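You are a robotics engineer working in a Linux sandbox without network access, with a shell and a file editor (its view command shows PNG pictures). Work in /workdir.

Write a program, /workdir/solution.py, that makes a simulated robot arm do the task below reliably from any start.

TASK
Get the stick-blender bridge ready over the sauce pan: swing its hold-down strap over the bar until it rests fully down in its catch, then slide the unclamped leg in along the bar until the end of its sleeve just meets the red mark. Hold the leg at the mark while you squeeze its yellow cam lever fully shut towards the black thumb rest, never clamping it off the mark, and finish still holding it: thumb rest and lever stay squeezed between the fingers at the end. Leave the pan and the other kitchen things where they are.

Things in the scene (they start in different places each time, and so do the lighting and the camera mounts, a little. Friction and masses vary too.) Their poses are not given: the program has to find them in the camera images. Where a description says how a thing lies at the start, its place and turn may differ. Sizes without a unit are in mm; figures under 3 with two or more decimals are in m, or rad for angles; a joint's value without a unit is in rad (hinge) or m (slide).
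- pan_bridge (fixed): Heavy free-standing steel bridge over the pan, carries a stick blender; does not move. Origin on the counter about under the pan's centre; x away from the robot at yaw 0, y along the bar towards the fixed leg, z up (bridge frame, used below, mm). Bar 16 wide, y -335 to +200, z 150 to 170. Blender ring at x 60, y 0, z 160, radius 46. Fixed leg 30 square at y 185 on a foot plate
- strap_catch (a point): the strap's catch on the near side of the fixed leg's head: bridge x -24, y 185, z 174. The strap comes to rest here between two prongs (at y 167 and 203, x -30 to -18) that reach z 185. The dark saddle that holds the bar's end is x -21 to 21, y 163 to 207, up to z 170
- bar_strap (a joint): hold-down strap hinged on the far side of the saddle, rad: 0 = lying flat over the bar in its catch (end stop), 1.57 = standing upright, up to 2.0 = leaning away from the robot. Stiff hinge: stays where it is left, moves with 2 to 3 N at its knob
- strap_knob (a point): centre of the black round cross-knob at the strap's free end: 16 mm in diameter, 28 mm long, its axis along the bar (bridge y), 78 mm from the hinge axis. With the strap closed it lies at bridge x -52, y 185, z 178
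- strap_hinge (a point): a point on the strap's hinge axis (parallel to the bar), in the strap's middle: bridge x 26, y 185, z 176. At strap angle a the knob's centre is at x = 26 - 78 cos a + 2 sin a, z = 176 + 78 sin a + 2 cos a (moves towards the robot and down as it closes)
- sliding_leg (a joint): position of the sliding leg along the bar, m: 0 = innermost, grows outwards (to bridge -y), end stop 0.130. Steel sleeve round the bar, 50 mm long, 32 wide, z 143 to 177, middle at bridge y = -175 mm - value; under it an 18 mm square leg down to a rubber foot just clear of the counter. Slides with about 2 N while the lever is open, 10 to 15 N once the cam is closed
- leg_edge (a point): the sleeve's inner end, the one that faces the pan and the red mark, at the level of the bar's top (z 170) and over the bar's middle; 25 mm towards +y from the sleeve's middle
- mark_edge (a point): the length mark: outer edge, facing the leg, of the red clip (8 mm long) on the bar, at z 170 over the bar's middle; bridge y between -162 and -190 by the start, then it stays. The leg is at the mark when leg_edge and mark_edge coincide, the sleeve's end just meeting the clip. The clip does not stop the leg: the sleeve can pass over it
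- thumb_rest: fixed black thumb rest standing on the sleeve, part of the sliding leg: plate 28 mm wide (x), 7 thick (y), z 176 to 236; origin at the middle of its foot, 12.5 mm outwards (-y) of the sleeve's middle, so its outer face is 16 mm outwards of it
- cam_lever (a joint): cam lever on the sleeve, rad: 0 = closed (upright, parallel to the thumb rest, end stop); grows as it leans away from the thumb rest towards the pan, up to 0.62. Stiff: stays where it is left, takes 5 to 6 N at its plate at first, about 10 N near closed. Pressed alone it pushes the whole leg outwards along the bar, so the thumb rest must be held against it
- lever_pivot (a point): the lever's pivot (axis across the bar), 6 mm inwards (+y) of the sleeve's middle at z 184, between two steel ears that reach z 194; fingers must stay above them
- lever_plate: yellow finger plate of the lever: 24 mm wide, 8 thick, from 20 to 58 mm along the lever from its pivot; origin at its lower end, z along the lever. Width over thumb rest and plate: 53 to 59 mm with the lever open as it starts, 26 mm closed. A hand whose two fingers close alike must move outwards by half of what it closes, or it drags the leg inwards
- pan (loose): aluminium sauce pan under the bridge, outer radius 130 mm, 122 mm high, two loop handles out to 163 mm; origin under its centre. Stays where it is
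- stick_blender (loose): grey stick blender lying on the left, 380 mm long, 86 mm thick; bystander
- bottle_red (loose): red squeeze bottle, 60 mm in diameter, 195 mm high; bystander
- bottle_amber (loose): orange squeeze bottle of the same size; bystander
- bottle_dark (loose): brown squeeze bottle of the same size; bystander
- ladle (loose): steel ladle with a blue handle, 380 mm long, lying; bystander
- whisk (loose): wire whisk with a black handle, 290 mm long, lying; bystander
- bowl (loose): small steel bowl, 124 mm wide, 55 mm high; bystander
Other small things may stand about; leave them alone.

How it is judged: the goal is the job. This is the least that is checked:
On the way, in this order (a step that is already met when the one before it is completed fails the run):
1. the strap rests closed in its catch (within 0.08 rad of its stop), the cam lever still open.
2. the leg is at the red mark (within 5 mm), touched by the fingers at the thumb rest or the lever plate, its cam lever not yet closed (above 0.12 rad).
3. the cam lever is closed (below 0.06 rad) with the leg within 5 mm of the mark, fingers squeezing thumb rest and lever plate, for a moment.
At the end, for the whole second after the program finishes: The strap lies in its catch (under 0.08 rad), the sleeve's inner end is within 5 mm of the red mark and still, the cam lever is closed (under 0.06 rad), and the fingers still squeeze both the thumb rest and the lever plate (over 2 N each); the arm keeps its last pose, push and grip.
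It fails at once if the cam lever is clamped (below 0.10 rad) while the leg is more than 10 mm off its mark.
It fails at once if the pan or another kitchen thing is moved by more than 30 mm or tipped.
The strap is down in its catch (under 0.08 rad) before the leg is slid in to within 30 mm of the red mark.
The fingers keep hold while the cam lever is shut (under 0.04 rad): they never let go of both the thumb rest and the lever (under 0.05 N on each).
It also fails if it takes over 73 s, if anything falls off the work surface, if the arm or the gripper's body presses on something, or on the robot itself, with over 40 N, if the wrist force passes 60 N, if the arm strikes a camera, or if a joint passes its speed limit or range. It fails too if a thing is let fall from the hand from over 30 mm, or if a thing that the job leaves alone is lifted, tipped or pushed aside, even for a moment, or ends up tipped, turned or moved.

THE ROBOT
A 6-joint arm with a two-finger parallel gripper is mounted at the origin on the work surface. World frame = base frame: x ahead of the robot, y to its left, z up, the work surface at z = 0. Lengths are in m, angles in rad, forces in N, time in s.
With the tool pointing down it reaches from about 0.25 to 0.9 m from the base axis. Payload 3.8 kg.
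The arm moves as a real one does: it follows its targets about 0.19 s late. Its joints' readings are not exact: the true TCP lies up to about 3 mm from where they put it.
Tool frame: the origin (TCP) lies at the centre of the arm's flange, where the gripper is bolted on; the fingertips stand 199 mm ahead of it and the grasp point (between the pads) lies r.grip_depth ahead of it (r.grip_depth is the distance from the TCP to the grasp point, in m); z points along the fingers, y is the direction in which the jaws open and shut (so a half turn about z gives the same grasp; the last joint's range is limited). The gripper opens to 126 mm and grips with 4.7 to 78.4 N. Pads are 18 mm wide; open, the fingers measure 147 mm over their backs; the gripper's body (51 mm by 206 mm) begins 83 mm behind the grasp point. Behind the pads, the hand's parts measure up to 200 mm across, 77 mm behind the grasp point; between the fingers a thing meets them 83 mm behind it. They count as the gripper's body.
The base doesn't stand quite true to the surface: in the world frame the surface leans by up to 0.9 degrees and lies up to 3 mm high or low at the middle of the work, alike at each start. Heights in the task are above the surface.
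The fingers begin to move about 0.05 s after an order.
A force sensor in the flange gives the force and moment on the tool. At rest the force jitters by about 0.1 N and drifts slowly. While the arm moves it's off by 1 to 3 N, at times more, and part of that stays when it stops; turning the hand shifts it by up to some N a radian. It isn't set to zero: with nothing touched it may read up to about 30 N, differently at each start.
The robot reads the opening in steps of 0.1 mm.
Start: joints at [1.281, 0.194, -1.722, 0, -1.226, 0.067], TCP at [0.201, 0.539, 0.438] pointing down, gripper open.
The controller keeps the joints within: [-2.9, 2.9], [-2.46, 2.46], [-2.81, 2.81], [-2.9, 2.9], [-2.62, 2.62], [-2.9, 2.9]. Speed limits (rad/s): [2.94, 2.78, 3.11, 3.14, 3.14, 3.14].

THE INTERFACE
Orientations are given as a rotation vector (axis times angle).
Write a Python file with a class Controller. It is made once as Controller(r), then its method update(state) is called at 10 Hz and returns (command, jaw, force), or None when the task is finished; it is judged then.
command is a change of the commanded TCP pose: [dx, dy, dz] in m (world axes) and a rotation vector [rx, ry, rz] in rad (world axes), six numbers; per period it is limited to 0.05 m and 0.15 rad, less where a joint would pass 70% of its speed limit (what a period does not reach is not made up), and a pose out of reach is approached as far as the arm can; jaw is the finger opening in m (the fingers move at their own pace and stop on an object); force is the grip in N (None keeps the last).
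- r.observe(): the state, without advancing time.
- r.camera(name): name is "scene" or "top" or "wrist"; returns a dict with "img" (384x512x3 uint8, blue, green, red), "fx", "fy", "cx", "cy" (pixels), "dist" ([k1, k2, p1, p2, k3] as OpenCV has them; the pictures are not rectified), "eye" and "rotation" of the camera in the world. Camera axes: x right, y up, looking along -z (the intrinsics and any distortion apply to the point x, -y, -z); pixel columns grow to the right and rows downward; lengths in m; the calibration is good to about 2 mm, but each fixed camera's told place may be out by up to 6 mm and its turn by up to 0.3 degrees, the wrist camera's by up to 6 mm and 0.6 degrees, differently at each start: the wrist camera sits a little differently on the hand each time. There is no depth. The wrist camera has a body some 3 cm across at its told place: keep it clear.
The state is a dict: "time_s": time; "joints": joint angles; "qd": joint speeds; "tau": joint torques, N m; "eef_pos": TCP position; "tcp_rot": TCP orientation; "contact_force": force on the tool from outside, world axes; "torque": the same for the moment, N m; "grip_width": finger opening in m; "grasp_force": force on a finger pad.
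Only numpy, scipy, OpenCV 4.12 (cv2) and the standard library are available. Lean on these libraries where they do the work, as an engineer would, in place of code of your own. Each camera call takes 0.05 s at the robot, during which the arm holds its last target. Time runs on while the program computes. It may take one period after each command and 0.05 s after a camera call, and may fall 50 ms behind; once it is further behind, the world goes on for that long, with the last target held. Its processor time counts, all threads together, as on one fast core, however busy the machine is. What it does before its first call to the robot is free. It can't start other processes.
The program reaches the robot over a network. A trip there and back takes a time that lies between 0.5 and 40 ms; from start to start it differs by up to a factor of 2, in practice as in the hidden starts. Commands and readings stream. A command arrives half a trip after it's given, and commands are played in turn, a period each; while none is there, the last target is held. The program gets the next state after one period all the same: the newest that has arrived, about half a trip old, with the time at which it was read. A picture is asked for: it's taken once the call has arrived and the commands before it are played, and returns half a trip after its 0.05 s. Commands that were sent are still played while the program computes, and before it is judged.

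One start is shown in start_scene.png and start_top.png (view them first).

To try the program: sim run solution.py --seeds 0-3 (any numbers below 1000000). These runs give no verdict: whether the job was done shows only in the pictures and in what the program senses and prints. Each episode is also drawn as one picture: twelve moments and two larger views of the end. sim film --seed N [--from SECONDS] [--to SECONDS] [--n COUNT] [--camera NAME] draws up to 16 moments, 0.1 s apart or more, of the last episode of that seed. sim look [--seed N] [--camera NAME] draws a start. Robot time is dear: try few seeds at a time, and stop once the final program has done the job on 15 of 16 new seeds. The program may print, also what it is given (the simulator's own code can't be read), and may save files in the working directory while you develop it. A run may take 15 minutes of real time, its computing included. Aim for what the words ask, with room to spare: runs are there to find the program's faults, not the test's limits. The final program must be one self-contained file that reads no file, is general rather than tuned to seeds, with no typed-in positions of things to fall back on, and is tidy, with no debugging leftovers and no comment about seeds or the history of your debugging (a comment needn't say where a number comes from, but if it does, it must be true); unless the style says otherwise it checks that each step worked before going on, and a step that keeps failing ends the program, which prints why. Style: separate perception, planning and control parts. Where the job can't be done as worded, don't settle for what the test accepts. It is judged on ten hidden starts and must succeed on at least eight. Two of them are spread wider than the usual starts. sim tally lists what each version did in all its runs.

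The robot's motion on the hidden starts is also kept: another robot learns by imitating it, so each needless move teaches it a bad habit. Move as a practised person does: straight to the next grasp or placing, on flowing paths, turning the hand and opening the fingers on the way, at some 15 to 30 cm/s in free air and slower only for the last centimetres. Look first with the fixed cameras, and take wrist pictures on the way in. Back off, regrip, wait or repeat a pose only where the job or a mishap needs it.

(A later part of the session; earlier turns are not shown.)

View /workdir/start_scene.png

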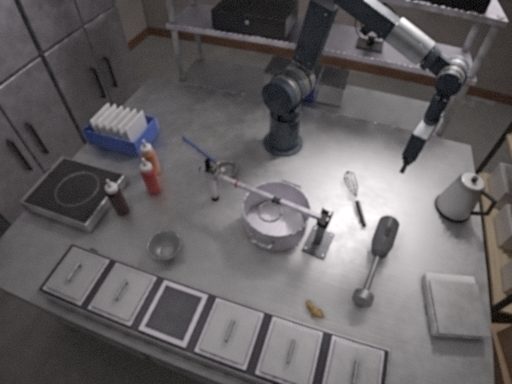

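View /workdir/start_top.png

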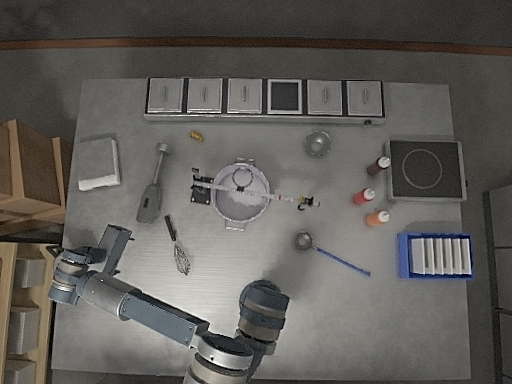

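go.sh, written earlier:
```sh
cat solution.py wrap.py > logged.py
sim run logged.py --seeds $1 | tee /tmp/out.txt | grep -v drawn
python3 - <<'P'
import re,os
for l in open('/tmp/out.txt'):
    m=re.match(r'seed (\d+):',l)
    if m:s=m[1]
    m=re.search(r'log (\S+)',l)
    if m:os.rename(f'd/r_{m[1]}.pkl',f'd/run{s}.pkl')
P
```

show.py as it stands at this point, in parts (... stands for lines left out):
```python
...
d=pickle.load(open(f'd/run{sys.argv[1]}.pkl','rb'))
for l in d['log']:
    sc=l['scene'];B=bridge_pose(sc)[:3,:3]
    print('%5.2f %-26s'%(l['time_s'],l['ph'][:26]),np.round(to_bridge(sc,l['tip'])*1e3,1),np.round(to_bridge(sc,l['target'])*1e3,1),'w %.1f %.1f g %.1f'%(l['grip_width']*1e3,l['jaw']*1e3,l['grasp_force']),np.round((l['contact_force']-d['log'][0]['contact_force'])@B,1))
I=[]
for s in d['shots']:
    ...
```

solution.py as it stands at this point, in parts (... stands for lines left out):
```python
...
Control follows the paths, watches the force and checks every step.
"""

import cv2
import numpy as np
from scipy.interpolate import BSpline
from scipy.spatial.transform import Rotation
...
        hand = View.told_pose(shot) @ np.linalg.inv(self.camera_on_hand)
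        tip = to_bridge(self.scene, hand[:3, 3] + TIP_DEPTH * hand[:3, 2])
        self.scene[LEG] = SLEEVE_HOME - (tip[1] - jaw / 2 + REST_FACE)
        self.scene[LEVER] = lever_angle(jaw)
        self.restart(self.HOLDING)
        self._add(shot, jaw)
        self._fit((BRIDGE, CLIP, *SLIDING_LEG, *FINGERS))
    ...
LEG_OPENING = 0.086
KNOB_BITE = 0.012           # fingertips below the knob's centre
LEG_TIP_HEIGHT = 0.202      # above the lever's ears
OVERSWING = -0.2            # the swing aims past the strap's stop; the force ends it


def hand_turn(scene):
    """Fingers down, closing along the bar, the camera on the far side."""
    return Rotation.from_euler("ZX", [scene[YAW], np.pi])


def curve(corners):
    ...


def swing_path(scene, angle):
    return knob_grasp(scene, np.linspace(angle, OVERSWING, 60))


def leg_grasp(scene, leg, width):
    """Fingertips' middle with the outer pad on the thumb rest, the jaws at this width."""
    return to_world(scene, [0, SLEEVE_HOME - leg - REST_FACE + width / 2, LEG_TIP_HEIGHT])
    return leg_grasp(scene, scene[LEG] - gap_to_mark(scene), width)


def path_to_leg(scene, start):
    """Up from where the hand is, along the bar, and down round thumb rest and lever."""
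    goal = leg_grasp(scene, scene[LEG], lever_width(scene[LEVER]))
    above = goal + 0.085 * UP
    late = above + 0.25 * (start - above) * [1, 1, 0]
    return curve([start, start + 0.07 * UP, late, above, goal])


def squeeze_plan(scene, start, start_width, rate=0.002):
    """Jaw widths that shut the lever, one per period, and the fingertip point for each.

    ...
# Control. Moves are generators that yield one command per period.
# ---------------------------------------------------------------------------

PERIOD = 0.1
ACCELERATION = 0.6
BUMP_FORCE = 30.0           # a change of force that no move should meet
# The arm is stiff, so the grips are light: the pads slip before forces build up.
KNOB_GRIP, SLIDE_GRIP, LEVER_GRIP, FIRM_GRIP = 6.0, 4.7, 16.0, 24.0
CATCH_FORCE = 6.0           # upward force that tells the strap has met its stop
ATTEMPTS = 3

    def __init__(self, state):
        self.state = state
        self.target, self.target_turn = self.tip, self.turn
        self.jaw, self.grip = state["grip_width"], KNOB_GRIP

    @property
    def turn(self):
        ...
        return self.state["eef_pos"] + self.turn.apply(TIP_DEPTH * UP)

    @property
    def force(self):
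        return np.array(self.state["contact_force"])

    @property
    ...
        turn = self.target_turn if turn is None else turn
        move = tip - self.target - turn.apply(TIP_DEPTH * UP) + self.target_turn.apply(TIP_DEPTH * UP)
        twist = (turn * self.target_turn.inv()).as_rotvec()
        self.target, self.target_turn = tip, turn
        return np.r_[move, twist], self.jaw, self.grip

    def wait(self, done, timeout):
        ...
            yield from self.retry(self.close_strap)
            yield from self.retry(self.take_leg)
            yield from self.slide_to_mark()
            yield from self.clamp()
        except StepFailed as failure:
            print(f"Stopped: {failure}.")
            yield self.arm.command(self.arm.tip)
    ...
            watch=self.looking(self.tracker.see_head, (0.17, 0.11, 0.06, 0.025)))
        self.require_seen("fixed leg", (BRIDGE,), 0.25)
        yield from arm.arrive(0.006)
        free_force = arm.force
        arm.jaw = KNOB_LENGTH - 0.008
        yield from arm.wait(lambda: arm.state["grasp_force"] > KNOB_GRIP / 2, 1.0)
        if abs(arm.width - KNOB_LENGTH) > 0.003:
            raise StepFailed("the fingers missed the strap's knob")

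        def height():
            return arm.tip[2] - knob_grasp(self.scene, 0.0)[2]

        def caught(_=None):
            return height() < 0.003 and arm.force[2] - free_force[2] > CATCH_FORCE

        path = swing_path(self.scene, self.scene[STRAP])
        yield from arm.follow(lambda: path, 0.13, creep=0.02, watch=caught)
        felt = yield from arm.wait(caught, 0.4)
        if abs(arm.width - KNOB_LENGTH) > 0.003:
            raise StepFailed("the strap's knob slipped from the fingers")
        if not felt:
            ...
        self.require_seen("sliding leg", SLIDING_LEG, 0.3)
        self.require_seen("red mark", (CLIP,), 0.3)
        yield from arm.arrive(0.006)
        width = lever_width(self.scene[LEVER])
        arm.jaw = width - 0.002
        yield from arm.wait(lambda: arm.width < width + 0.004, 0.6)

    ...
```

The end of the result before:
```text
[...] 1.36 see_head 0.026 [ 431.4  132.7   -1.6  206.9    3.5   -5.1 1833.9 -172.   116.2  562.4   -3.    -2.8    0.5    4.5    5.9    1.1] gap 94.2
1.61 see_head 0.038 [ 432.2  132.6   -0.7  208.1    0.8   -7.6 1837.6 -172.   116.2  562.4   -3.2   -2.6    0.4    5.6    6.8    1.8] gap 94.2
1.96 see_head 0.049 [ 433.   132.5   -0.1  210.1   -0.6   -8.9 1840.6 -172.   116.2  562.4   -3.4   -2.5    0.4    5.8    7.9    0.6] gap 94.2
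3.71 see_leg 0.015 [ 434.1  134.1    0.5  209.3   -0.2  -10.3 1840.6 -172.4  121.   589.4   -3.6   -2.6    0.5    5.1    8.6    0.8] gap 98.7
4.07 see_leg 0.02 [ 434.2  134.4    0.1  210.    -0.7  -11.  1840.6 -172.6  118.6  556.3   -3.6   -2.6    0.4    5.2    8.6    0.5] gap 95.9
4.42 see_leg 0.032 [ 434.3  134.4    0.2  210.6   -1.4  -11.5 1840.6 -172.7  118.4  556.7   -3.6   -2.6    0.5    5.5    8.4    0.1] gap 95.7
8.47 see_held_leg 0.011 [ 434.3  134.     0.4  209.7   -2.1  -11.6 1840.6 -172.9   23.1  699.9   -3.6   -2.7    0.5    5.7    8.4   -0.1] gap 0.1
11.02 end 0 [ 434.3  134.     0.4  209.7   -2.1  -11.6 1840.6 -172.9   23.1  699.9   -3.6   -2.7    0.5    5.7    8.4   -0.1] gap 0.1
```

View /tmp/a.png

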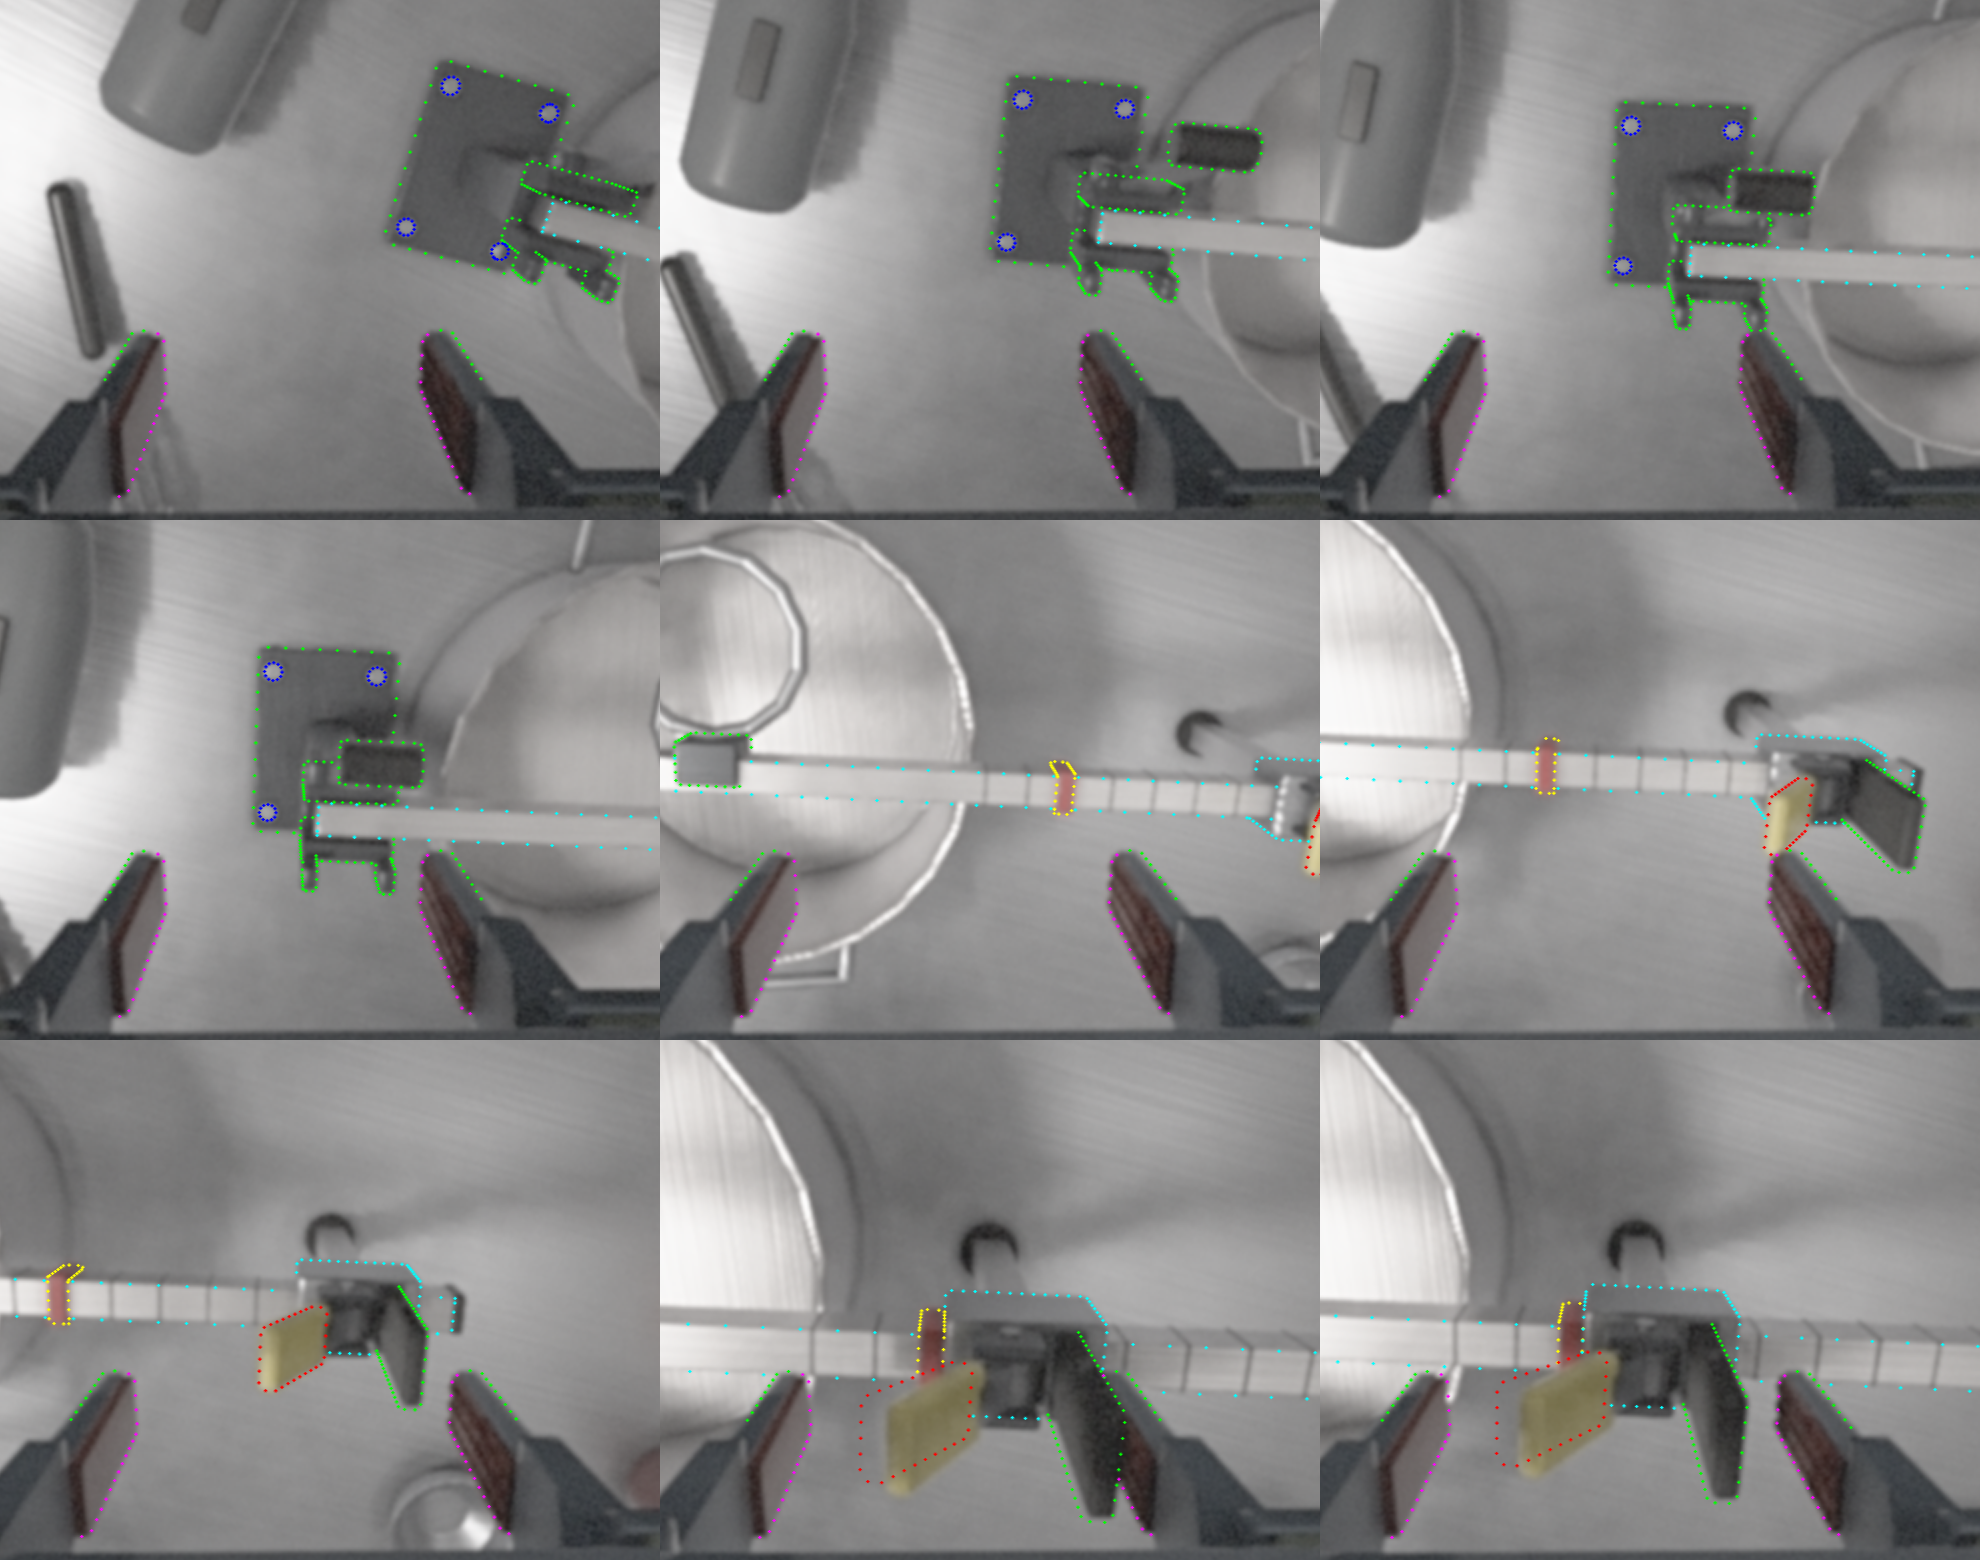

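```bash
cd /workdir; python3 - <<'E'
s=open('solution.py').read()
def rep(a,b):
    global s
    assert s.count(a)==1,a
    s=s.replace(a,b)
def between(a,b,new):
    global s
    i=s.index(a);j=s.index(b,i) if b else len(s);s=s[:i]+new+s[j:]
between("OVERSWING =","\n\n\ndef hand_turn","""PRESS_DEPTH = 0.022         # the knob creeps up the pads, so the swing ends on force, not place
CAGE_SLACK = 0.003          # play of thumb rest and lever between the pads on the slide
MARK_CLEARANCE = 0.0007     # the sleeve stops this short, so it never presses on the clip""")
rep("""    return knob_grasp(scene, np.linspace(angle, OVERSWING, 60))
""","""    \"\"\"Along the knob's arc into the catch, then on straight down.\"\"\"
    arc = knob_grasp(scene, np.linspace(angle, 0, 60))
    return np.vstack([arc, arc[-1] - PRESS_DEPTH * UP])
""")
between("def leg_grasp","def path_to_leg",'''def rest_at_mark(scene):
    """Where along the bar the thumb rest's outer face is with the leg at the mark."""
    return scene[MARK] - MARK_CLEARANCE - SLEEVE_END - REST_FACE


def leg_grasp(scene, rest, width):
    """Fingertips' middle with the outer pad at rest along the bar, the jaws at this width."""
    return to_world(scene, [0, rest + width / 2, LEG_TIP_HEIGHT])


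''')
rep("leg_grasp(scene, scene[LEG], lever_width(scene[LEVER]))","leg_grasp(scene, SLEEVE_HOME - scene[LEG] - REST_FACE, lever_width(scene[LEVER]))")
rep("""    return curve([start, start + 0.07 * UP, late, above, goal])""","""    lift = np.r_[start[:2], max(start[2], goal[2] + 0.045)]
    return curve([start, lift, late, above, goal])""")
between("def squeeze_plan","# ------",'''def squeeze_height(open_angle, width):
    """Height of the fingertips as the jaws shut the lever to this width.

    They rise a little faster than the lever's edge, so that the pad's friction helps
    the lever along instead of wedging it.
    """
    angle = min(lever_angle(width), open_angle)
    return LEG_TIP_HEIGHT + 1.1 * (lever_top(angle) - lever_top(open_angle))


''')
rep("KNOB_GRIP, SLIDE_GRIP, LEVER_GRIP, FIRM_GRIP = 6.0, 4.7, 16.0, 24.0","KNOB_GRIP, SLIDE_GRIP, LEVER_GRIP, FIRM_GRIP = 7.0, 4.7, 16.0, 22.0")
rep("""        self.target, self.target_turn = self.tip, self.turn
""","""        self.target, self.target_turn = self.tip, self.turn
        self.past_targets = deque([self.target] * LAG_PERIODS, maxlen=LAG_PERIODS)
""")
rep("import cv2\n","from collections import deque\n\nimport cv2\n")
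rep("PERIOD = 0.1\n","PERIOD = 0.1\nLAG_PERIODS = 3             # from giving a command to reading its result\n")
rep("""        self.target, self.target_turn = tip, turn
""","""        self.past_targets.append(self.target)
        self.target, self.target_turn = tip, turn
""")
rep("""    @property
    def force(self):""","""    @property
    def coming_tip(self):
        \"\"\"Where the fingertips will be once the commands under way have taken effect.\"\"\"
        return self.tip + self.target - self.past_targets[0]

    @property
    def force(self):""")
rep("""        self.scene[LEVER] = lever_angle(jaw)
""","""        self.scene[LEVER] = min(self.scene[LEVER], lever_angle(jaw))
""")
rep("""        if abs(arm.width - KNOB_LENGTH) > 0.003:
            raise StepFailed("the fingers missed""","""        if not holding():
            raise StepFailed("the fingers missed""")
rep("""        if abs(arm.width - KNOB_LENGTH) > 0.003:
            raise StepFailed("the strap's knob slipped""","""        if not holding():
            raise StepFailed("the strap's knob slipped""")
rep("""        free_force = arm.force
""","""        free_force = arm.force

        def holding():
            return -0.002 < arm.width - KNOB_LENGTH < 0.01

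        def caught(_=None):
            low = arm.tip[2] < knob_grasp(self.scene, 0.0)[2] + 0.002
            return low and arm.force[2] - free_force[2] > CATCH_FORCE

""")
between("        def height():","        path = swing_path","")
rep("0.13, creep=0.02, watch","0.13, creep=PRESS_DEPTH, watch")
between("        width = lever_width(self.scene[LEVER])\n",None,'''        arm.jaw = lever_width(self.scene[LEVER]) + CAGE_SLACK
        yield from arm.wait(lambda: arm.width < arm.jaw + 0.015, 0.6)

    def slide_to_mark(self):
        """Pushes the thumb rest in with the outer finger, the lever left untouched."""
        arm, start = self.arm, self.arm.target

        def goal():
            return leg_grasp(self.scene, rest_at_mark(self.scene), arm.jaw)

        yield from arm.follow(lambda: np.array([start, goal()]), 0.12, creep=0.004,
                              watch=self.looking(self.tracker.see_held_leg, (0.015,)))
        for _ in range(ATTEMPTS):
            yield from arm.arrive(0.002)
            self.look(self.tracker.see_held_leg)
            self.require_seen("sliding leg", SLIDING_LEG, 0.2)
            gap = gap_to_mark(self.scene)
            if abs(gap) < 0.003:
                return
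            yield from arm.move_to(arm.target + gap * bridge_pose(self.scene)[:3, 1], 0.03)
        raise StepFailed("the leg would not settle at the mark")

    def squeeze_lever(self):
        """Shuts the jaws while the hand moves out by half as much, so the leg stays put.

        The arm sticks for some millimetres when it reverses, so the hand is steered by
        its measured place, and the jaws follow where the hand really is.
        """
        arm, scene = self.arm, self.scene
        axes, rest = bridge_pose(scene)[:3, :3], rest_at_mark(scene)
        end = rest + SHUT_WIDTH / 2
        arm.grip = LEVER_GRIP
        before = to_bridge(scene, arm.tip)[1]
        for _ in range(round(6 / PERIOD)):
            now, coming = to_bridge(scene, arm.tip)[1], to_bridge(scene, arm.coming_tip)
            if now < end + 0.0005:
                return
            soon, before = now + 1.3 * (now - before), now
            arm.jaw = np.clip(2 * (soon - rest), SHUT_WIDTH, arm.jaw)
            out = np.clip(0.5 * (end - coming[1]), -0.0012, 0)
            height = squeeze_height(scene[LEVER], 2 * (coming[1] + out - rest))
            rise = np.clip(0.6 * (height - coming[2]), 0, 0.002)
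            yield arm.command(arm.target + axes @ [0, out, rise])
            if arm.width > arm.jaw + 0.006:
                arm.grip = FIRM_GRIP
            if arm.width > arm.jaw + 0.012:
                raise StepFailed("the lever does not give way")
        raise StepFailed("the hand does not follow the lever")

    def hold_shut(self):
        """Squeezes on and checks that the lever is shut with the leg at the mark."""
        arm = self.arm
        arm.jaw = SHUT_WIDTH - 0.008
        yield arm.command(arm.tip)
        shut = yield from arm.wait(lambda: arm.state["grasp_force"] > 0.9 * arm.grip
                                   and abs(arm.width - SHUT_WIDTH) < 0.001, 1.0)
        if not shut:
            raise StepFailed("the lever is not squeezed shut")
        self.look(self.tracker.see_held_leg)
        gap = gap_to_mark(self.scene)
        if abs(gap) > 0.004:
            raise StepFailed(f"the leg is clamped {abs(gap) / MM:.1f} mm off the mark")
        print(f"Done: strap in its catch, lever shut, leg {abs(gap) / MM:.1f} mm from the mark.")
''')
rep("            yield from self.clamp()\n","            yield from self.squeeze_lever()\n            yield from self.hold_shut()\n")
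open('solution.py','w').write(s)
s=open('show.py').read()
s=s.replace("np.round((l['contact_force']-d['log'][0]['contact_force'])@B,1))","np.round((l['contact_force']-d['log'][0]['contact_force'])@B,1),'gap %.1f'%(1e3*(sc[MARK]-.041-to_bridge(sc,l['tip'])[1]+l['grip_width']/2)))")
open('show.py','w').write(s)
E
sed -i 's/s.n<8/s.n<11/' wrap.py
bash go.sh 2; python3 show.py 2 | tail -n +22
```

View /tmp/a.png

```text
seed 2: ran (14.57 s)
  peaks (forces smoothed over 0.04 s; joint_speed as a share of its limit): {'wrist_N': 36.05, 'joint_speed': 0.19}
  printed:
    Done: strap in its catch, lever shut, leg 0.6 mm from the mark.
    log -0.620
1 run
 2.36 close_strap/follow         [ 19.  200.3 288.1] [ 34.1 186.2 256.7] w 70.0 70.0 g 0.0 [-1.1 -0.6  0.2] gap -378.3
 2.46 close_strap/follow         [ 26.5 193.2 276.7] [ 34.5 184.8 249.2] w 70.0 70.0 g 0.0 [-1.9 -1.5 -0.8] gap -371.2
 2.61 close_strap/follow         [ 34.8 188.3 264.3] [ 34.7 184.9 246.3] w 70.0 70.0 g 0.0 [-1.1 -0.9  0.2] gap -366.3
 2.71 close_strap/follow         [ 35.6 186.8 257.1] [ 34.8 184.9 243.4] w 70.0 70.0 g 0.0 [-1.  -0.6  0.3] gap -364.8
 2.81 close_strap/follow         [ 35.1 186.1 251.4] [ 34.8 185.  241.5] w 70.0 70.0 g 0.0 [-1.5 -1.  -0.2] gap -364.1
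 2.91 close_strap/arrive/wait    [ 35.2 186.  247.6] [ 34.8 185.  241.5] w 70.0 70.0 g 0.0 [-1.6 -0.4 -0.7] gap -364.0
 3.01 close_strap/wait           [ 35.3 185.9 245. ] [ 34.8 185.  241.5] w 70.0 20.0 g 0.0 [-1.3 -1.2 -0.1] gap -363.9
 3.11 close_strap/wait           [ 35.3 185.8 243.6] [ 34.8 185.  241.5] w 65.1 20.0 g 0.0 [-1.  -1.3  0.3] gap -366.3
 3.21 close_strap/wait           [ 35.4 185.8 243.1] [ 34.8 185.  241.5] w 45.6 20.0 g 0.0 [-1.  -1.4  0.3] gap -376.0
 3.31 close_strap/follow         [ 35.5 185.2 243. ] [ 28.8 185.  242. ] w 28.0 20.0 g 7.1 [-2.7 -4.9  2.3] gap -384.3
 3.41 close_strap/follow         [ 35.5 185.2 242.9] [ 16.8 185.  241.5] w 28.0 20.0 g 7.0 [ 0.2 -0.5  8.3] gap -384.2
 3.51 close_strap/follow         [ 34.8 185.  241.4] [  4.1 185.  238.9] w 28.0 20.0 g 7.0 [ 3.4  5.1 14.6] gap -384.0
 3.61 close_strap/follow         [ 29.  183.7 239.8] [ -8.  185.  234.3] w 30.3 20.0 g 7.0 [ 2.6 12.6 12.1] gap -381.5
 3.71 close_strap/follow         [ 17.8 182.8 238. ] [-19.2 185.  227.7] w 32.0 20.0 g 7.0 [ 0.8 12.8  9.6] gap -379.9
 3.81 close_strap/follow         [  5.5 182.7 234.8] [-29.1 185.  219.3] w 32.3 20.0 g 7.0 [-0.5 14.4  8.4] gap -379.6
 3.91 close_strap/follow         [ -6.5 182.7 229.8] [-37.5 185.  209.4] w 32.3 20.0 g 7.0 [-0.9 14.3  7.6] gap -379.6
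 4.01 close_strap/follow         [-17.5 182.7 222.8] [-44.2 185.  198.3] w 32.3 20.0 g 7.0 [-0.4 13.6  5.4] gap -379.6
 4.11 close_strap/follow         [-27.1 182.7 214.2] [-48.9 185.  186.2] w 32.3 20.0 g 7.0 [-2.2 12.9  5.5] gap -379.6
 4.21 close_strap/follow         [-35.2 182.7 204.1] [-51.4 185.  175. ] w 32.3 20.0 g 7.0 [-2.6 14.2  4.7] gap -379.6
 4.31 close_strap/follow         [-41.5 182.7 192.9] [-52.1 185.  167.1] w 32.3 20.0 g 7.0 [-1.  13.1  2.8] gap -379.5
 4.41 close_strap/follow         [-45.3 182.8 183.4] [-52.1 185.  163.1] w 32.1 20.0 g 7.0 [ 0.3 13.5  2.1] gap -379.8
 4.51 close_strap/follow         [-47.1 183.  176.3] [-52.2 185.1 160.1] w 31.9 20.0 g 7.0 [-1.5 14.   3.2] gap -380.0
 4.61 close_strap/follow         [-48.2 183.  170.1] [-52.2 185.1 157.1] w 31.9 20.0 g 7.0 [-0.7 12.4  2.7] gap -380.0
 4.71 close_strap/follow         [-48.6 182.9 165.4] [-52.2 185.1 154.1] w 32.0 20.0 g 7.0 [-1.2 12.4  3. ] gap -379.9
 4.81 close_strap/follow         [-48.7 182.9 161.9] [-52.2 185.1 151.1] w 31.9 20.0 g 7.0 [-1.2 13.7  1.9] gap -380.0
 4.91 close_strap/let_go/wait    [-48.7 183.  158.8] [-52.2 185.1 151.1] w 31.9 86.0 g 7.0 [-3.5 12.5 11.4] gap -380.0
 5.01 close_strap/let_go/wait    [-49.1 182.7 156.2] [-52.2 185.1 151.1] w 36.5 86.0 g 0.0 [-1.5 -0.1 -1.3] gap -377.5
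 5.11 take_leg/follow            [-50.7 182.1 153.3] [-52.2 184.9 157.1] w 55.9 86.0 g 0.0 [-0.8 -1.6 -0.6] gap -367.1
 5.21 take_leg/follow            [-51.3 182.5 152.4] [-51.9 183.4 169. ] w 77.9 86.0 g 0.0 [-1.3 -1.3  0.6] gap -356.5
 5.31 take_leg/follow            [-51.6 183.4 152.4] [-51.2 178.4 186.3] w 85.0 86.0 g 0.0 [-0.1 -0.1 -0.1] gap -353.9
 5.41 take_leg/follow            [-55.3 182.1 156. ] [-49.6 166.2 206.8] w 85.9 86.0 g 0.0 [-2.1  0.2 -1.5] gap -352.2
 5.51 take_leg/follow            [-54.8 181.8 170.6] [-47.2 146.1 226. ] w 86.0 86.0 g 0.0 [-3.3  0.1 -1.6] gap -351.8
 5.61 take_leg/follow            [-51.6 176.6 190.9] [-44.4 122.2 240.3] w 86.0 86.0 g 0.0 [-1.5  1.2  0.2] gap -346.6
 5.71 take_leg/follow            [-48.8 163.2 210.4] [-41.4  96.4 250.7] w 86.0 86.0 g 0.0 [-0.1 -0.8  0. ] gap -333.3
 5.81 take_leg/follow            [-45.9 143.7 227.3] [-38.3  69.7 258.3] w 86.0 86.0 g 0.0 [-0.9 -0.  -1.2] gap -313.7
 5.91 take_leg/follow            [-42.7 120.3 240.7] [-35.2  42.4 263.9] w 86.0 86.0 g 0.0 [-0.9 -1.8  0.8] gap -290.3
 6.01 take_leg/follow            [-39.5  94.8 250.8] [-32.1  14.9 267.8] w 86.0 86.0 g 0.0 [-1.5 -0.2 -0.5] gap -264.9
 6.11 take_leg/follow            [-36.3  68.2 258.3] [-29.  -12.8 270.8] w 86.0 86.0 g 0.0 [-1.2 -0.4  0.3] gap -238.2
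 6.21 take_leg/follow            [-33.   41.  263.9] [-25.8 -40.4 273.8] w 86.0 86.0 g 0.0 [-1.7 -0.  -0.6] gap -211.0
 6.31 take_leg/follow            [-29.7  13.5 270.1] [-22.7 -68.1 276.6] w 86.0 86.0 g 0.0 [-1.   0.2 -0.8] gap -183.6
 6.41 take_leg/follow            [-26.2 -14.  275.7] [-19.5 -95.8 279.3] w 86.0 86.0 g 0.0 [-1.8 -0.7 -0.4] gap -156.0
 6.51 take_leg/follow            [-22.9 -41.7 279.2] [ -16.4 -123.5  281.8] w 86.0 86.0 g 0.0 [-1.2 -1.1  0.7] gap -128.3
 6.61 take_leg/follow            [-19.6 -69.4 282. ] [ -13.3 -151.3  284.1] w 86.0 86.0 g 0.0 [-1.6 -0.9 -1.6] gap -100.6
 6.71 take_leg/follow            [-16.2 -97.7 284.8] [  -9.9 -179.8  286. ] w 86.0 86.0 g 0.0 [ 0.6 -0.2 -1.6] gap -75.6
 6.87 take_leg/follow            [ -11.6 -136.6  288.2] [  -6.8 -207.7  287.2] w 86.0 86.0 g 0.0 [-0.4 -0.3  1.2] gap -36.7
 6.97 take_leg/follow            [  -9.5 -157.5  289.7] [  -3.8 -234.5  285.4] w 86.0 86.0 g 0.0 [-1.  -0.4 -0. ] gap -15.7
 7.07 take_leg/follow            [  -6.7 -182.5  290.9] [  -1.9 -256.1  274.2] w 86.0 86.0 g 0.0 [-1.7  0.2 -0.1] gap 9.4
 7.22 take_leg/follow            [  -2.  -218.6  290.4] [  -0.6 -268.4  257.6] w 86.0 86.0 g 0.0 [-0.5 -0.6  0.5] gap 45.5
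 7.32 take_leg/follow            [  -2.1 -237.1  284.5] [  -0.1 -274.2  241.2] w 86.0 86.0 g 0.0 [-2.9 -0.8  0.8] gap 64.0
 7.42 take_leg/follow            [  -0.8 -255.   271.1] [   0.2 -276.8  227.3] w 86.0 86.0 g 0.0 [-0.8 -2.   0.5] gap 81.6
 7.57 take_leg/follow            [   1.6 -271.2  250.6] [   0.2 -277.4  216.7] w 86.0 86.0 g 0.0 [-1.2 -0.8  0.9] gap 97.8
 7.67 take_leg/follow            [   2.6 -275.4  239.8] [   0.1 -277.6  209.7] w 86.0 86.0 g 0.0 [-0.2 -1.   0.4] gap 102.0
 7.77 take_leg/follow            [   1.6 -276.6  227.9] [   0.1 -277.5  206.7] w 86.0 86.0 g 0.0 [-2.4 -0.2 -0.1] gap 103.2
 7.87 take_leg/follow            [   0.5 -276.8  217.9] [   0.  -277.5  203.7] w 86.0 86.0 g 0.0 [-2.  -1.1 -0.1] gap 103.5
 7.97 take_leg/follow            [   0.3 -277.2  211.7] [  -0.  -277.5  202. ] w 86.0 86.0 g 0.0 [-1.1 -1.4  0.5] gap 103.8
 8.07 take_leg/arrive/wait       [   0.6 -277.5  208.1] [  -0.  -277.5  202. ] w 86.0 86.0 g 0.0 [-1.2  0.1  1.2] gap 104.1
 8.17 take_leg/wait              [   0.8 -277.2  205.6] [  -0.  -277.5  202. ] w 86.0 60.1 g 0.0 [-1.2 -1.3  0.2] gap 103.8
 8.27 take_leg/wait              [   0.7 -277.2  204.1] [  -0.  -277.5  202. ] w 81.1 60.1 g 0.0 [-1.8 -0.6  0. ] gap 101.3
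 8.37 slide_to_mark/follow       [   0.7 -277.2  203.7] [   0.  -271.5  202. ] w 64.4 60.1 g 0.0 [-1.4 -0.7  0.2] gap 93.1
 8.47 slide_to_mark/follow       [   0.7 -277.3  203.4] [  -0.  -259.5  202. ] w 60.7 60.1 g 0.0 [-0.6 -1.2  0.4] gap 91.2
 8.57 slide_to_mark/follow       [  -0.6 -276.4  201.7] [  -0.  -247.5  202. ] w 60.2 60.1 g 0.0 [-1.2 -2.2  0.2] gap 90.1
 8.67 slide_to_mark/follow       [  -1.5 -270.2  198.8] [   0.  -235.5  202. ] w 60.2 60.1 g 1.5 [ 0.1 -4.7  2.9] gap 83.9
 8.77 slide_to_mark/follow       [  -1.7 -258.3  198.7] [  -0.  -223.5  202. ] w 60.2 60.1 g 1.6 [-1.6 -4.8 -4.2] gap 72.0
 8.87 slide_to_mark/follow       [  -1.3 -244.9  200.1] [  -0.  -211.5  202. ] w 60.2 60.1 g 1.5 [-1.9 -4.  -2.4] gap 58.6
 8.97 slide_to_mark/follow       [  -0.4 -232.1  201.8] [   0. -200.  202.] w 60.2 60.1 g 1.5 [-2.5 -4.2 -3.3] gap 45.8
 9.07 slide_to_mark/follow       [   0.8 -220.5  202.8] [   0.2 -192.2  202. ] w 60.2 60.1 g 1.5 [-2.2 -4.3 -2.9] gap 34.6
 9.22 slide_to_mark/follow       [   1.  -204.8  203.1] [   0.1 -188.   202. ] w 60.2 60.1 g 1.3 [-1.7 -3.7 -3.5] gap 18.9
 9.32 slide_to_mark/follow       [   1.1 -197.5  203.2] [   0.  -186.6  202. ] w 60.2 60.1 g 1.2 [-2.5 -3.7 -2.4] gap 11.6
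 9.42 slide_to_mark/arrive/wait  [   1.1 -191.8  203.2] [   0.  -186.6  202. ] w 60.2 60.1 g 1.1 [-1.7 -3.3 -2.6] gap 5.9
 9.52 slide_to_mark/arrive/wait  [   1.1 -188.4  203.3] [   0.  -186.6  202. ] w 60.2 60.1 g 1.0 [-1.2 -3.8 -2.3] gap 2.5
 9.62 squeeze_lever              [   1.2 -186.9  203.1] [   0.1 -187.5  201.8] w 60.2 60.1 g 4.7 [ -2.3 -10.7  -3.2] gap 0.7
 9.77 squeeze_lever              [   1.2 -186.9  203.1] [   0.1 -188.7  202.1] w 60.3 60.1 g 4.3 [-1.3 -9.7 -2.3] gap 0.7
 9.87 squeeze_lever              [   1.2 -186.9  203.1] [   0.1 -189.9  203.2] w 60.3 60.1 g 4.3 [-1.5 -9.7 -2.3] gap 0.7
 9.97 squeeze_lever              [   1.2 -186.9  203.1] [   0.1 -191.1  204.7] w 60.3 60.1 g 4.3 [-1.6 -9.8 -2.3] gap 0.7
10.07 squeeze_lever              [   1.2 -186.9  203.1] [   0.1 -192.3  205.2] w 60.3 60.1 g 4.3 [ -2.1 -10.1  -2. ] gap 0.7
10.17 squeeze_lever              [   1.2 -186.9  203.1] [   0.1 -193.5  205.6] w 60.3 60.1 g 4.4 [ -3.3 -10.2  -1.7] gap 0.7
10.27 squeeze_lever              [   1.1 -187.   203.1] [   0.1 -194.7  206.5] w 60.3 59.9 g 1.9 [-2.8 -5.4 -1. ] gap 0.8
10.37 squeeze_lever              [   1.  -187.7  203.5] [   0.1 -195.9  208. ] w 59.9 56.9 g 0.0 [-1.4 -1.3 -0.4] gap 1.3
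10.47 squeeze_lever              [   1.  -189.7  205.5] [   0.1 -197.1  208.9] w 58.1 49.5 g 1.3 [-2.1  1.8 -3.2] gap 2.4
10.57 squeeze_lever              [   1.2 -191.9  207.6] [   0.1 -198.3  209.5] w 54.0 44.4 g 15.9 [-2.1  1.7  1.8] gap 2.6
10.67 squeeze_lever              [   1.3 -194.5  209.5] [   0.1 -199.5  210. ] w 48.5 38.7 g 11.7 [-1.9 -2.6 -2. ] gap 2.3
10.77 squeeze_lever              [   1.5 -196.6  210.5] [   0.1 -200.7  211.1] w 41.8 35.3 g 10.7 [-1.2 -4.7 -4.5] gap 1.1
10.87 squeeze_lever              [   1.4 -198.4  211.2] [   0.1 -201.8  212. ] w 37.3 32.8 g 13.4 [  0.7 -13.6 -14. ] gap 0.6
10.97 squeeze_lever              [   1.3 -199.9  211.8] [   0.1 -202.2  212.4] w 34.2 30.5 g 14.2 [  1.5 -16.1 -17.6] gap 0.6
11.07 squeeze_lever              [   1.2 -201.1  212.4] [   0.1 -202.3  212.5] w 31.8 28.7 g 13.7 [  1.8 -17.8 -20.8] gap 0.6
11.17 squeeze_lever              [   1.1 -202.1  212.8] [   0.1 -202.5  212.9] w 29.8 27.5 g 14.5 [  3.6 -20.1 -26.1] gap 0.6
11.27 squeeze_lever              [   1.1 -202.8  213.1] [   0.1 -202.8  213.5] w 28.3 26.6 g 15.7 [  4.  -22.2 -26. ] gap 0.6
11.37 squeeze_lever              [   1.  -203.2  213.1] [   0.1 -202.9  213.9] w 27.4 26.6 g 16.0 [  4.4 -21.2 -28.4] gap 0.6
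11.47 squeeze_lever              [   1.  -203.5  213.3] [   0.1 -202.9  214.1] w 27.0 26.5 g 13.9 [  4.6 -19.3 -29.5] gap 0.6
11.57 squeeze_lever              [   1.  -203.5  213.4] [   0.1 -203.   214.4] w 26.9 26.5 g 13.5 [  3.6 -18.7 -28.1] gap 0.6
11.67 squeeze_lever              [   0.8 -203.5  213.7] [   0.1 -203.1  214.6] w 26.9 26.5 g 13.8 [  5.1 -19.6 -30. ] gap 0.6
11.77 squeeze_lever              [   0.7 -203.5  213.8] [   0.1 -203.3  214.9] w 26.9 26.5 g 13.0 [  2.3 -17.6 -26.6] gap 0.6
11.87 squeeze_lever              [   0.6 -203.6  214.1] [   0.1 -203.4  215. ] w 26.8 26.5 g 13.0 [  4.5 -17.4 -27.6] gap 0.6
11.97 squeeze_lever              [   0.5 -203.5  214.3] [   0.1 -203.4  215. ] w 26.8 26.5 g 12.0 [  2.3 -15.8 -24.2] gap 0.6
12.07 hold_shut                  [   0.4 -203.6  214.5] [   0.4 -203.6  214.5] w 26.8 18.0 g 12.0 [  3.4 -15.9 -25.5] gap 0.6
12.17                            [   0.2 -203.7  214.5] [   0.2 -203.4  214.5] w 26.1 18.0 g 16.0 [  4.4 -22.  -29.1] gap 0.1
12.32                            [   0.2 -203.8  214.5] [   0.2 -203.4  214.5] w 25.8 18.0 g 16.0 [  7.1 -19.2 -28.9] gap 0.1
12.43                            [   0.2 -203.8  214.5] [   0.2 -203.4  214.5] w 25.8 18.0 g 16.0 [  6.1 -18.8 -31.2] gap 0.1
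12.53                            [   0.2 -203.8  214.6] [   0.2 -203.4  214.5] w 25.8 18.0 g 16.0 [  3.4 -18.9 -29.2] gap 0.1
12.62                            [   0.2 -203.8  214.6] [   0.2 -203.4  214.5] w 25.8 18.0 g 16.0 [  3.4 -18.7 -29.3] gap 0.1
12.72                            [   0.2 -203.8  214.6] [   0.2 -203.4  214.5] w 25.8 18.0 g 16.0 [  3.5 -18.8 -29.3] gap 0.1
12.82                            [   0.2 -203.8  214.6] [   0.2 -203.4  214.5] w 25.8 18.0 g 16.0 [  3.3 -18.8 -29.1] gap 0.1
12.93                            [   0.2 -203.8  214.6] [   0.2 -203.4  214.5] w 25.8 18.0 g 16.0 [  3.3 -18.7 -29.3] gap 0.1
13.03                            [   0.2 -203.8  214.5] [   0.2 -203.4  214.5] w 25.8 18.0 g 16.0 [  3.4 -18.8 -29.1] gap 0.1
13.12                            [   0.2 -203.8  214.6] [   0.2 -203.4  214.5] w 25.8 18.0 g 16.0 [  3.4 -18.6 -29.3] gap 0.1
13.22                            [   0.2 -203.8  214.6] [   0.2 -203.4  214.5] w 25.8 18.0 g 16.0 [  3.3 -18.7 -29.3] gap 0.1
1.6 see_head 0.032 [ 554.2   44.1   -2.4  125.2    4.3   -6.7 1670.5 -172.   112.6  563.6   -1.2   -4.1   -2.2    0.9   -0.6   -4.3] gap 90.6
1.86 see_head 0.026 [ 555.5   45.3   -1.   127.8    1.9   -9.2 1667.8 -172.   112.6  563.6   -1.2   -3.6   -2.8    2.8   -1.6   -7. ] gap 90.6
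2.11 see_head 0.036 [ 556.9   45.9    0.5  130.8   -0.7  -10.6 1664.9 -172.   112.6  563.6   -1.7   -3.4   -2.9    3.8   -0.1  -10.6] gap 90.6
2.46 see_head 0.045 [ 556.9   46.3    1.8  131.5   -2.8   -8.8 1659.6 -172.   112.6  563.6   -1.8   -3.5   -3.     3.1   -0.2  -12.1] gap 90.6
6.71 see_leg 0.015 [ 557.2   47.     1.6  131.6   -2.8  -11.     0.  -175.2  113.4  547.6   -1.9   -3.6   -3.     2.6    0.2  -11.4] gap 88.2
7.07 see_leg 0.02 [ 557.1   47.     1.8  132.6   -3.5   -9.7    0.  -175.1  116.7  612.7   -1.9   -3.5   -2.9    2.9    0.4  -11.4] gap 91.6
7.42 see_leg 0.028 [ 557.2   47.4    1.6  132.4   -5.2  -11.4    0.  -175.4  115.1  579.9   -1.8   -3.6   -2.9    2.6   -0.2  -11.4] gap 89.7
9.07 see_held_leg 0.012 [ 556.7   48.     1.6  132.2   -5.1  -11.3    0.  -175.    60.2  599.3   -1.7   -3.6   -2.9    2.8    0.2  -11.3] gap 35.2
9.62 see_held_leg 0.01 [ 556.6   47.7    1.7  132.6   -5.3  -11.5    0.  -175.4   25.9  584.8   -1.7   -3.5   -2.8    2.8    0.3  -11.2] gap 0.5
12.17 see_held_leg 0.011 [ 556.7   47.5    1.8  133.2   -5.3  -11.4    0.  -175.6   26.2   26.9   -1.5   -3.6   -2.8    3.     0.6  -11.2] gap 0.6
13.22 end 0 [ 556.7   47.5    1.8  133.2   -5.3  -11.4    0.  -175.6   26.2   26.9   -1.5   -3.6   -2.8    3.     0.6  -11.2] gap 0.6
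```

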